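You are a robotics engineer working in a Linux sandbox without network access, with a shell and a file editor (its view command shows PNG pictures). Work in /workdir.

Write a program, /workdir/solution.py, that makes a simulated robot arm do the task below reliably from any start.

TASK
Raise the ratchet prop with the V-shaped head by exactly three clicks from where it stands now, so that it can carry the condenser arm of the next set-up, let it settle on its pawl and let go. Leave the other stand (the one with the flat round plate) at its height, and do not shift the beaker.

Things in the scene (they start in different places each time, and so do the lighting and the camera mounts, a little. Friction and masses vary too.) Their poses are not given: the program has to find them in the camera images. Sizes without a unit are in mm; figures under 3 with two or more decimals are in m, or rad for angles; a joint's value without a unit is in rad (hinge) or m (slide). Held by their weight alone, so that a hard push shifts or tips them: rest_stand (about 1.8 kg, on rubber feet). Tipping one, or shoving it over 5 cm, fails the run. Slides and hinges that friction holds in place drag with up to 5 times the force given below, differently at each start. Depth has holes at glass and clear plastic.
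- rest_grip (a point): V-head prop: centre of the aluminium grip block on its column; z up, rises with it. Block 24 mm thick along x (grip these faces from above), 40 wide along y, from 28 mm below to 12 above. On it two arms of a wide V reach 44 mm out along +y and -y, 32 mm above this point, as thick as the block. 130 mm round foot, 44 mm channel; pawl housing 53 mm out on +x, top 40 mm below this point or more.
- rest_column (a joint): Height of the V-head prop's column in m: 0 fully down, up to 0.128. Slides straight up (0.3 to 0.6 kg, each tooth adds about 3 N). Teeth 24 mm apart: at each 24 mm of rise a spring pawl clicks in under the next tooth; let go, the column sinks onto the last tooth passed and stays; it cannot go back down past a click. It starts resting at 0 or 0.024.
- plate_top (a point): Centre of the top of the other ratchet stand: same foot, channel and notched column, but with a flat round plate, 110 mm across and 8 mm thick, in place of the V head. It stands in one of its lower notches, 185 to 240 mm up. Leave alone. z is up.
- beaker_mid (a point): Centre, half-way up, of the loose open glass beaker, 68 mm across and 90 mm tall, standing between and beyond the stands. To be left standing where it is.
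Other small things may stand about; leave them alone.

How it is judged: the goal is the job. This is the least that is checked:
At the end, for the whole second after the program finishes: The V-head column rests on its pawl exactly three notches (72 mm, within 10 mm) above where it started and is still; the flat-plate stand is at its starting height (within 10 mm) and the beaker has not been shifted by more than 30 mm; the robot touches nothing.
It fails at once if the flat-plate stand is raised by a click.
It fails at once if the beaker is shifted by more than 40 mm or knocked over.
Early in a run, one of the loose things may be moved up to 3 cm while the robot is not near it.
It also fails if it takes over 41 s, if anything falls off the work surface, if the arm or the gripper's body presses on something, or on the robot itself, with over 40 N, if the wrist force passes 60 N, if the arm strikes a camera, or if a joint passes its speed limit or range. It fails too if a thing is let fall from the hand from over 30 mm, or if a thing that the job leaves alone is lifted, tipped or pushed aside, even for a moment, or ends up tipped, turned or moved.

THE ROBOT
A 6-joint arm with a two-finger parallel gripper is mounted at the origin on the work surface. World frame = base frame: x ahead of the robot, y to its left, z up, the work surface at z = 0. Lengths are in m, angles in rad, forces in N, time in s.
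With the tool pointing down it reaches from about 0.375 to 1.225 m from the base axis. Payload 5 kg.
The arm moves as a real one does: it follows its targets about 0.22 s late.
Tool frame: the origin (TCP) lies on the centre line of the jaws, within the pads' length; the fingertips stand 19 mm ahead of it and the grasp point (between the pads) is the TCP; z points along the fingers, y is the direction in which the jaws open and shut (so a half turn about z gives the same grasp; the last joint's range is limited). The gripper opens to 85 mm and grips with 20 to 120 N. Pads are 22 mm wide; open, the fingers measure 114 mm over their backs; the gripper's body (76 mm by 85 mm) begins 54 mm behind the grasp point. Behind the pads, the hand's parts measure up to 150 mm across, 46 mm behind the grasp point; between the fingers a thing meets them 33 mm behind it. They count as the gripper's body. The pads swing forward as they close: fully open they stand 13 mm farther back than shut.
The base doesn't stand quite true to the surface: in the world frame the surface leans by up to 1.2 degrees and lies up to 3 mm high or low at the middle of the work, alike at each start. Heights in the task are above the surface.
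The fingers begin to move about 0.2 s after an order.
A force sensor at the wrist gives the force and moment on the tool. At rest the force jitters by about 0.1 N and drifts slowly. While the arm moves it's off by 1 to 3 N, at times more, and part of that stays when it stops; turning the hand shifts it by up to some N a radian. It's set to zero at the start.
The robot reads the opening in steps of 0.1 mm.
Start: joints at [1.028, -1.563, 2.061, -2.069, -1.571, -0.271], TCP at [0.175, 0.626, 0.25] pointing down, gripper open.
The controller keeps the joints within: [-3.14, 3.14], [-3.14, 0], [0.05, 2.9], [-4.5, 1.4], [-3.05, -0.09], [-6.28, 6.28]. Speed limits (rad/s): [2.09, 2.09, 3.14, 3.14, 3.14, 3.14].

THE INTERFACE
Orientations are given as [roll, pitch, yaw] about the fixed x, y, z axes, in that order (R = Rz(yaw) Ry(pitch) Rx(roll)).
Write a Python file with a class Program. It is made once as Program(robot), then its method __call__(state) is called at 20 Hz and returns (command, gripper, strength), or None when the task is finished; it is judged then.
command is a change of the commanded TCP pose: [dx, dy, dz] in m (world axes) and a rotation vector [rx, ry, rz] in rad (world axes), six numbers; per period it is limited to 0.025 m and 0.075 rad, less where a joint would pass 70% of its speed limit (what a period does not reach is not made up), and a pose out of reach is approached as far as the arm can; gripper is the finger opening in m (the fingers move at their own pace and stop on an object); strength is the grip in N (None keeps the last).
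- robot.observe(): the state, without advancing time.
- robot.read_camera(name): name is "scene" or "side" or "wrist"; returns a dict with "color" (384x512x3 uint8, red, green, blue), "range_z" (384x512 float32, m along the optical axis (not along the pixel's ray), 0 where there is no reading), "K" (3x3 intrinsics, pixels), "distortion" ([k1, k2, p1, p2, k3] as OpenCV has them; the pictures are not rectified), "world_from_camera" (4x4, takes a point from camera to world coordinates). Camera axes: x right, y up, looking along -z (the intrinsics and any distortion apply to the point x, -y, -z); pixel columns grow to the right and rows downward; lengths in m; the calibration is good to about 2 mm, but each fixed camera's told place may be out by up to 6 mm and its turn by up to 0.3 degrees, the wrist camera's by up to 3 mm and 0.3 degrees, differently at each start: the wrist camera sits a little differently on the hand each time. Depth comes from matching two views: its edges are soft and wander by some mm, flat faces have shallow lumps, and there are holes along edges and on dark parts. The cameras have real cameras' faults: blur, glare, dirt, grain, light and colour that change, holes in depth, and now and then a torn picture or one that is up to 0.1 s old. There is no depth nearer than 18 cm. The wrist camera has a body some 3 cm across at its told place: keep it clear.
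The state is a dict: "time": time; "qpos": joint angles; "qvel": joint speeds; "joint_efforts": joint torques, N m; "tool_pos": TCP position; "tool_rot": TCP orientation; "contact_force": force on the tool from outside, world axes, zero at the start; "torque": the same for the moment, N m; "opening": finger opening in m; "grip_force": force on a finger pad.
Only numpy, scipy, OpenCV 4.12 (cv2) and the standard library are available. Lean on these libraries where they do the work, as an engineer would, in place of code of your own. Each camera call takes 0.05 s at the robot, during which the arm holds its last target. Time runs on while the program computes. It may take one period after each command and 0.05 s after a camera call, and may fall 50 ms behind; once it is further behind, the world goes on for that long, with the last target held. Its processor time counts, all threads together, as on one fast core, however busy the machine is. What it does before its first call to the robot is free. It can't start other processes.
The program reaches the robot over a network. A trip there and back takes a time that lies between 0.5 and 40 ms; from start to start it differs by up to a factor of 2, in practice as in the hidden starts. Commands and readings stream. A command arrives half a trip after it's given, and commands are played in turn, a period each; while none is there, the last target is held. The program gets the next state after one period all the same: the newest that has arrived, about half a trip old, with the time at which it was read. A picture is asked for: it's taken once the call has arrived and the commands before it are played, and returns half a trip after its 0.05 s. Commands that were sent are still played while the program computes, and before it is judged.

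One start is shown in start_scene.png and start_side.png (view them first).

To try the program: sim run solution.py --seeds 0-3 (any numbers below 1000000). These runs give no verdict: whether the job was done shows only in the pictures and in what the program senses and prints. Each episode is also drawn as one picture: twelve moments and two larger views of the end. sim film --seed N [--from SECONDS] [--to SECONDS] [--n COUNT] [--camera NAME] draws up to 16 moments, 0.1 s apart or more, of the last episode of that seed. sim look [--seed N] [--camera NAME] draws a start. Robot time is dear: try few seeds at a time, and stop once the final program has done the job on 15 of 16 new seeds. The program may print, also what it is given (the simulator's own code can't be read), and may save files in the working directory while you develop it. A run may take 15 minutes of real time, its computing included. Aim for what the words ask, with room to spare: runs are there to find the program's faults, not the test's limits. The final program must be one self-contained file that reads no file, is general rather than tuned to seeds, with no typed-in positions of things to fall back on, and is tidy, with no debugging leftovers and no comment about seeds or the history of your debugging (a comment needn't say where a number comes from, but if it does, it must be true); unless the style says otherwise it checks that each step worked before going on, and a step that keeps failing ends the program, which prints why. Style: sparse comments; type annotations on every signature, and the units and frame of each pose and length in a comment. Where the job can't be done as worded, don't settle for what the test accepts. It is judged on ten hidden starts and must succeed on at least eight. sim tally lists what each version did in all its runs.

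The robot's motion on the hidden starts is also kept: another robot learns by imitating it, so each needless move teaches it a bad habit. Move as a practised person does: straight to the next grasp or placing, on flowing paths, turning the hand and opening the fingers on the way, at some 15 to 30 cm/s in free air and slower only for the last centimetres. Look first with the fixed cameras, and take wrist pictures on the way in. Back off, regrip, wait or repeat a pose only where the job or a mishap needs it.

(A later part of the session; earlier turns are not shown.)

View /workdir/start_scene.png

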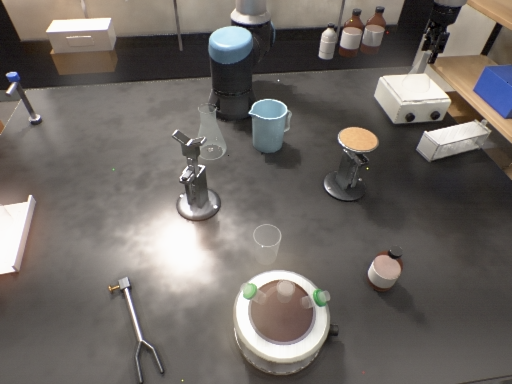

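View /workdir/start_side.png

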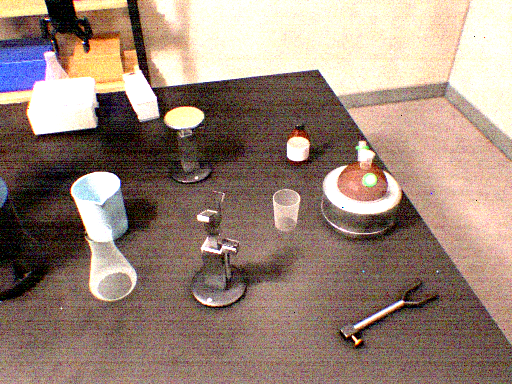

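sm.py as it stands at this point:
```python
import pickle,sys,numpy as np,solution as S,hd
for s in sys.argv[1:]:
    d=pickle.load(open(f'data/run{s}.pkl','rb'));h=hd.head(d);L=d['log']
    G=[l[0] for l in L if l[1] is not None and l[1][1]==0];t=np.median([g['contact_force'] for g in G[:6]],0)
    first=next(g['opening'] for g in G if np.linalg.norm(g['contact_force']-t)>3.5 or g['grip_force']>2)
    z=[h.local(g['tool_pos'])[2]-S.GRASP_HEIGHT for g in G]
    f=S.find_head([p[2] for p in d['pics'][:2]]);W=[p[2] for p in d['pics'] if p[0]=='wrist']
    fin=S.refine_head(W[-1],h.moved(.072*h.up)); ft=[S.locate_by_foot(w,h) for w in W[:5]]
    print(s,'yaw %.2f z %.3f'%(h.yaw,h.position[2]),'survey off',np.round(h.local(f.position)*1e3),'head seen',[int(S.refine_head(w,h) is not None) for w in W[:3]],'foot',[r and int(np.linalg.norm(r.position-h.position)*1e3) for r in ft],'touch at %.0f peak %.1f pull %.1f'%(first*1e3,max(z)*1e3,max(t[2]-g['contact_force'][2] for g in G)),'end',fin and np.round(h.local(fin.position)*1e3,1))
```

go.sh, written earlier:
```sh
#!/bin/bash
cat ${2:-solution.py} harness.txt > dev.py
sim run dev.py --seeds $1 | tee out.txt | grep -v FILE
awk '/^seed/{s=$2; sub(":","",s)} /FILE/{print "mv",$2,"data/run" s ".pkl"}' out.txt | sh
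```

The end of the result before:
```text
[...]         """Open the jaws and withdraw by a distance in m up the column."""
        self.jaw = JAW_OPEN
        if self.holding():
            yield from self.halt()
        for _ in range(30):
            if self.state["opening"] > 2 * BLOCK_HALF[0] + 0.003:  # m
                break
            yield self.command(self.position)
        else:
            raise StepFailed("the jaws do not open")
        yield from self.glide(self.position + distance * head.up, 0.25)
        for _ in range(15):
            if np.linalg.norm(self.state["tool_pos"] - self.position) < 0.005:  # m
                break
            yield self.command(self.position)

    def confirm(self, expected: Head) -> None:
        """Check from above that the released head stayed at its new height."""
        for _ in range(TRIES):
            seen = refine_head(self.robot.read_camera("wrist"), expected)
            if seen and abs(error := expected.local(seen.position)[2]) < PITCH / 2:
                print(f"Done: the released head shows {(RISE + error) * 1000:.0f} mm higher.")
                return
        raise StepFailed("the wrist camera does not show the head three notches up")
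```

```bash
cd /workdir; export OMP_NUM_THREADS=1; md5sum solution.py; ./go.sh 100-107 | grep -v drawn; python3 sm.py $(seq 100 107)
```

```text
d0db9a8663af9569572a6b418db3cb23  solution.py
seed 100: ran (10.78 s, 0.05 s of it while the program computed)
  peaks (forces smoothed over 0.04 s; joint_speed as a share of its limit): {'wrist_N': 11.73, 'joint_speed': 0.39}
  printed:
    The pawl took the weight 72.2 mm above the start.
    Done: the released head shows 72 mm higher.
seed 101: ran (10.14 s, 0.07 s of it while the program computed)
  peaks (forces smoothed over 0.04 s; joint_speed as a share of its limit): {'wrist_N': 10.36, 'joint_speed': 0.35}
  printed:
    The pawl took the weight 71.9 mm above the start.
    Done: the released head shows 72 mm higher.
seed 102: ran (9.02 s, 0.09 s of it while the program computed)
  peaks (forces smoothed over 0.04 s; joint_speed as a share of its limit): {'wrist_N': 8.93, 'joint_speed': 0.27}
  printed:
    The pawl took the weight 72.0 mm above the start.
    Done: the released head shows 72 mm higher.
seed 103: ran (9.03 s, 0.07 s of it while the program computed)
  peaks (forces smoothed over 0.04 s; joint_speed as a share of its limit): {'wrist_N': 8.8, 'joint_speed': 0.32}
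  printed:
    The pawl took the weight 72.2 mm above the start.
    Done: the released head shows 72 mm higher.
seed 104: ran (9.23 s, 0.07 s of it while the program computed)
  peaks (forces smoothed over 0.04 s; joint_speed as a share of its limit): {'wrist_N': 10.42, 'joint_speed': 0.23}
  printed:
    The pawl took the weight 72.3 mm above the start.
    Done: the released head shows 72 mm higher.
seed 105: ran (10.81 s, 0.08 s of it while the program computed)
  peaks (forces smoothed over 0.04 s; joint_speed as a share of its limit): {'wrist_N': 8.52, 'joint_speed': 0.33}
  printed:
    The pawl took the weight 71.7 mm above the start.
    Done: the released head shows 72 mm higher.
seed 106: ran (10.15 s, 0.07 s of it while the program computed)
  peaks (forces smoothed over 0.04 s; joint_speed as a share of its limit): {'wrist_N': 8.46, 'joint_speed': 0.34}
  printed:
    The pawl took the weight 72.0 mm above the start.
    Done: the released head shows 72 mm higher.
seed 107: ran (9.54 s, 0.06 s of it while the program computed)
  peaks (forces smoothed over 0.04 s; joint_speed as a share of its limit): {'wrist_N': 10.12, 'joint_speed': 0.22}
  printed:
    The pawl took the weight 72.0 mm above the start.
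    Done: the released head shows 72 mm higher.
8 run
100 yaw 0.69 z 0.218 survey off [-18.  -6.   1.] head seen [1, 1, 1] foot [1, 1, 1, 1, 0] touch at 23 peak 80.1 pull 12.3 end [ 0.1 -0.1 72.3]
101 yaw 0.16 z 0.192 survey off [24. -4. -2.] head seen [1, 1, 1] foot [0, 0, 0, 0, 2] touch at 23 peak 80.2 pull 10.0 end [ 0.1 -0.5 72.1]
102 yaw -0.37 z 0.185 survey off [17.  5. -1.] head seen [1, 1, 1] foot [0, 0, 1, 1, 1] touch at 23 peak 80.4 pull 8.0 end [ 0.2 -0.1 72. ]
103 yaw 0.36 z 0.214 survey off [10.  2.  0.] head seen [1, 1, 1] foot [0, 2, 1, 0, 0] touch at 23 peak 80.1 pull 8.2 end [ 0.6 -0.1 72.1]
104 yaw -0.68 z 0.214 survey off [ 5. 23. -4.] head seen [1, 1, 1] foot [23, 25, 25, 0, 2] touch at 23 peak 80.1 pull 11.6 end [-0.9 -2.9 72. ]
105 yaw -0.83 z 0.196 survey off [  8. -28.   6.] head seen [1, 1, 1] foot [2, 2, 2, 2, 0] touch at 23 peak 80.3 pull 7.3 end [ 1.3 -0.6 71.9]
106 yaw -0.57 z 0.193 survey off [-27.  -8.  -2.] head seen [1, 1, 1] foot [0, 0, 0, 2, 2] touch at 23 peak 80.5 pull 9.0 end [ 0.7 -0.2 72.3]
107 yaw -0.74 z 0.189 survey off [-3. 23. -4.] head seen [1, 1, 1] foot [26, 26, 26, 24, 0] touch at 23 peak 80.1 pull 10.0 end [ 1.  -2.4 72. ]
```

```bash
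cd /workdir; md5sum solution.py; sim run solution.py --seeds 108-115; sim tally; python3 - <<'E'
import cv2,glob,numpy as np
t=[]
for s in range(100,116):
    f=glob.glob(f'pics/film_*_{s}.png')
    if not f: print('no picture',s); continue
    im=cv2.imread(f[0]); t.append(np.hstack([im[:225,:300],im[450:675,900:],cv2.resize(im[675:,600:],(300,225),interpolation=cv2.INTER_AREA)]))
if len(t)%2:t.append(t[0]*0)
cv2.imwrite('pics/all.png',np.vstack([np.hstack(t[i:i+2]) for i in range(0,len(t),2)]))
E
```

View /workdir/pics/all.png

```text
d0db9a8663af9569572a6b418db3cb23  solution.py
seed 108: ran (9.34 s, 0.07 s of it while the program computed)
  peaks (forces smoothed over 0.04 s; joint_speed as a share of its limit): {'wrist_N': 9.75, 'joint_speed': 0.31}
  printed:
    The pawl took the weight 71.8 mm above the start.
    Done: the released head shows 72 mm higher.
seed 109: ran (9.94 s, 0.23 s of it while the program computed)
  peaks (forces smoothed over 0.04 s; joint_speed as a share of its limit): {'wrist_N': 14.35, 'joint_speed': 0.32}
  printed:
    The pawl took the weight 69.9 mm above the start.
    Done: the released head shows 72 mm higher.
seed 110: ran (9.17 s, 0.08 s of it while the program computed)
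  peaks (forces smoothed over 0.04 s; joint_speed as a share of its limit): {'wrist_N': 10.17, 'joint_speed': 0.27}
  printed:
    The pawl took the weight 72.2 mm above the start.
    Done: the released head shows 72 mm higher.
seed 111: ran (10.17 s, 0.09 s of it while the program computed)
  peaks (forces smoothed over 0.04 s; joint_speed as a share of its limit): {'wrist_N': 11.38, 'joint_speed': 0.34}
  printed:
    The pawl took the weight 71.9 mm above the start.
    Done: the released head shows 72 mm higher.
seed 112: ran (9.12 s, 0.06 s of it while the program computed)
  peaks (forces smoothed over 0.04 s; joint_speed as a share of its limit): {'wrist_N': 10.03, 'joint_speed': 0.25}
  printed:
    The pawl took the weight 72.3 mm above the start.
    Done: the released head shows 72 mm higher.
seed 113: ran (9.18 s, 0.05 s of it while the program computed)
  peaks (forces smoothed over 0.04 s; joint_speed as a share of its limit): {'wrist_N': 10.76, 'joint_speed': 0.34}
  printed:
    The pawl took the weight 72.1 mm above the start.
    Done: the released head shows 72 mm higher.
seed 114: ran (10.33 s, 0.05 s of it while the program computed)
  peaks (forces smoothed over 0.04 s; joint_speed as a share of its limit): {'wrist_N': 9.17, 'joint_speed': 0.34}
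  printed:
    The pawl took the weight 72.0 mm above the start.
    Done: the released head shows 72 mm higher.
seed 115: ran (10.52 s, 0.08 s of it while the program computed)
  peaks (forces smoothed over 0.04 s; joint_speed as a share of its limit): {'wrist_N': 8.94, 'joint_speed': 0.33}
  printed:
    The pawl took the weight 72.1 mm above the start.
    Done: the released head shows 72 mm higher.
seed 108 drawn, picture: /workdir/pics/film_36_108.png
seed 109 drawn, picture: /workdir/pics/film_36_109.png
seed 110 drawn, picture: /workdir/pics/film_36_110.png
seed 111 drawn, picture: /workdir/pics/film_36_111.png
seed 112 drawn, picture: /workdir/pics/film_36_112.png
seed 113 drawn, picture: /workdir/pics/film_36_113.png
seed 114 drawn, picture: /workdir/pics/film_36_114.png
seed 115 drawn, picture: /workdir/pics/film_36_115.png
8 run
version 1, grab.py: 8 runs, on seeds 0-7; peak wrist force 0 N, highest fall 0 mm, largest shift of a thing to be left alone 0 mm
version 2, dev.py: 3 runs, on seeds 2-4; peak wrist force 15 N, highest fall 0 mm, largest shift of a thing to be left alone 8 mm
version 3, dev.py: 4 runs, on seeds 3-6; peak wrist force 12 N, highest fall 0 mm, largest shift of a thing to be left alone 6 mm
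version 4, dev.py: 4 runs, on seeds 5-8; peak wrist force 12 N, highest fall 0 mm, largest shift of a thing to be left alone 0 mm
version 5, dev.py: 1 runs, on seeds 1; peak wrist force 10 N, highest fall 0 mm, largest shift of a thing to be left alone 0 mm
version 6, dev.py: 8 runs, on seeds 100-107; peak wrist force 12 N, highest fall 0 mm, largest shift of a thing to be left alone 21 mm
version 7, solution.py as it stands: 8 runs, on seeds 108-115; peak wrist force 14 N, highest fall 0 mm, largest shift of a thing to be left alone 0 mm
```

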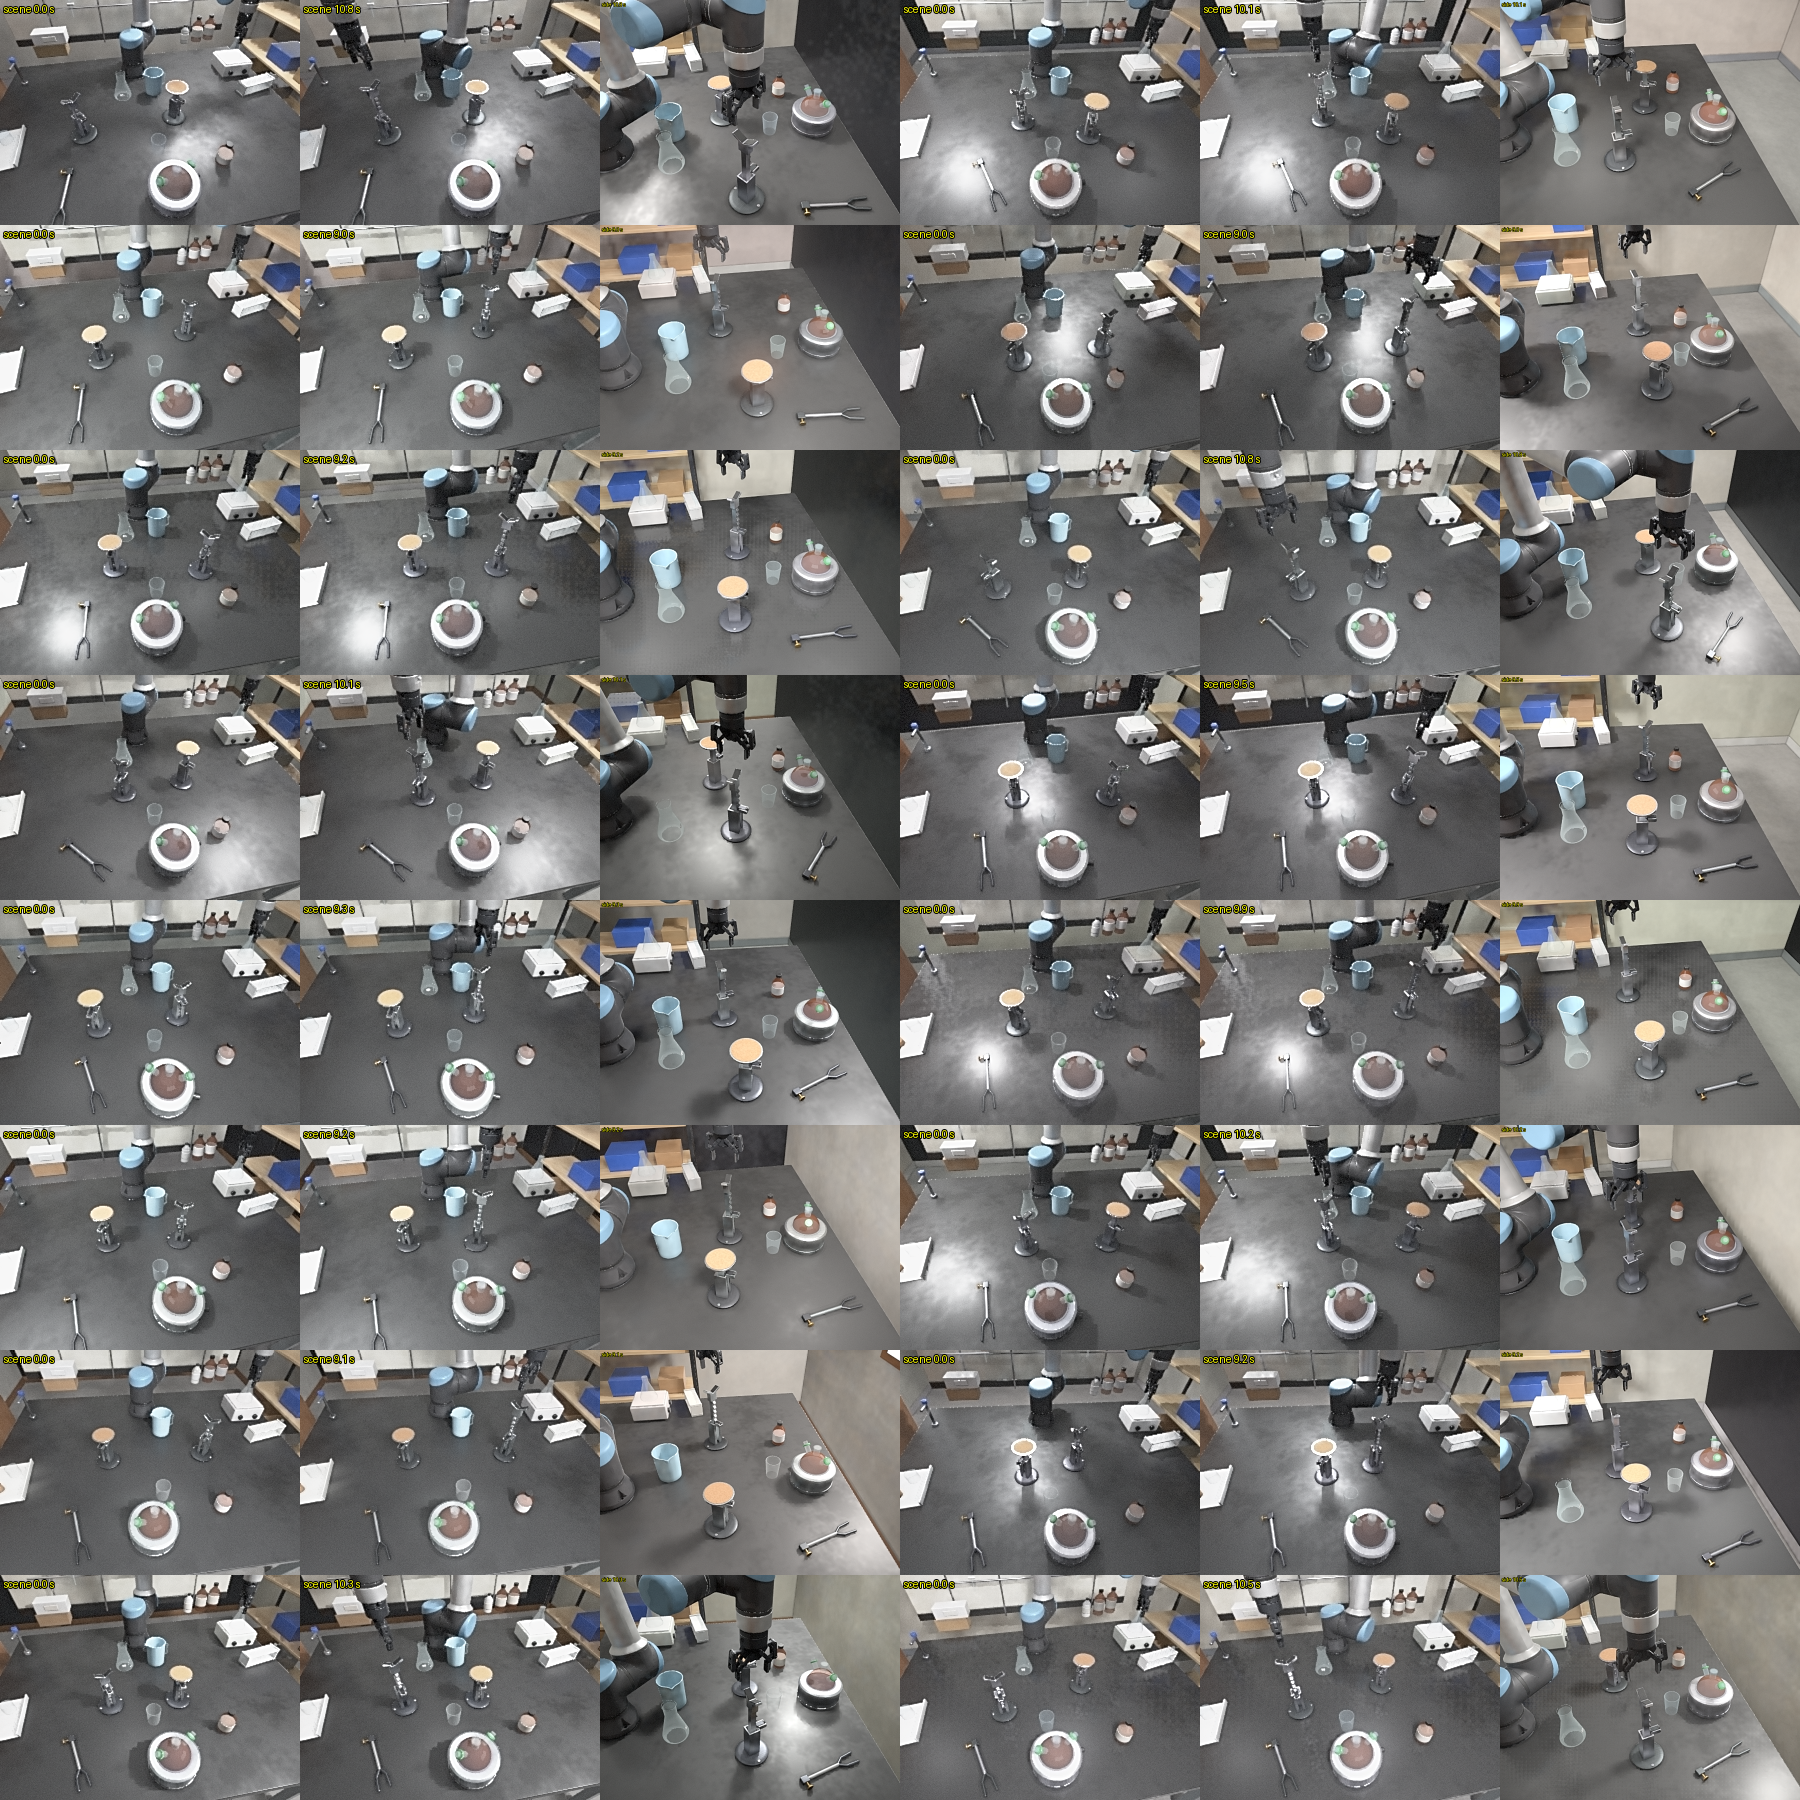

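```bash
cd /workdir; export OMP_NUM_THREADS=1; sim film --seed 100 --from 3.2 --to 5.4 --n 12 --camera side; sim film --seed 109 --from 3.4 --to 4.9 --n 16 --camera wrist; python3 - <<'E'
import pickle,numpy as np
np.set_printoptions(precision=3,suppress=True)
for s in [3,4,100,101,105,106]:
    L=pickle.load(open(f'data/run{s}.pkl','rb'))['log'];q=np.array([l[0]['qpos'] for l in L]);i=np.argmin([l[0]['tool_pos'][2] for l in L]);print(s,q[:,0].min().round(3),q[i],L[i][0]['tool_pos'])
E
cp $(ls -t pics/part_*_100.png|head -1) pics/a.png; cp $(ls -t pics/part_*_109.png|head -1) pics/b.png; cp pics/film_*_100.png pics/c.png
```

View /workdir/pics/a.png

View /workdir/pics/b.png

View /workdir/pics/c.png

```text
picture: /workdir/pics/part_2_100.png
picture: /workdir/pics/part_3_109.png
3 -0.826 [-0.815 -1.723  2.323 -2.192 -1.565 -2.52 ] [ 0.474 -0.247  0.196]
4 -0.756 [-0.752 -1.581  2.148 -2.154 -1.565 -3.101] [ 0.558 -0.281  0.218]
100 -0.828 [-0.808 -1.607  2.171 -2.154 -1.566 -3.071] [ 0.531 -0.302  0.22 ]
101 -0.651 [-0.649 -1.819  2.398 -2.172 -1.568 -2.379] [ 0.466 -0.135  0.194]
105 -0.694 [-0.662 -1.517  2.126 -2.199 -1.568 -1.407] [ 0.601 -0.248  0.198]
106 -0.579 [-0.574 -1.717  2.322 -2.198 -1.569 -1.574] [ 0.52  -0.129  0.195]
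```

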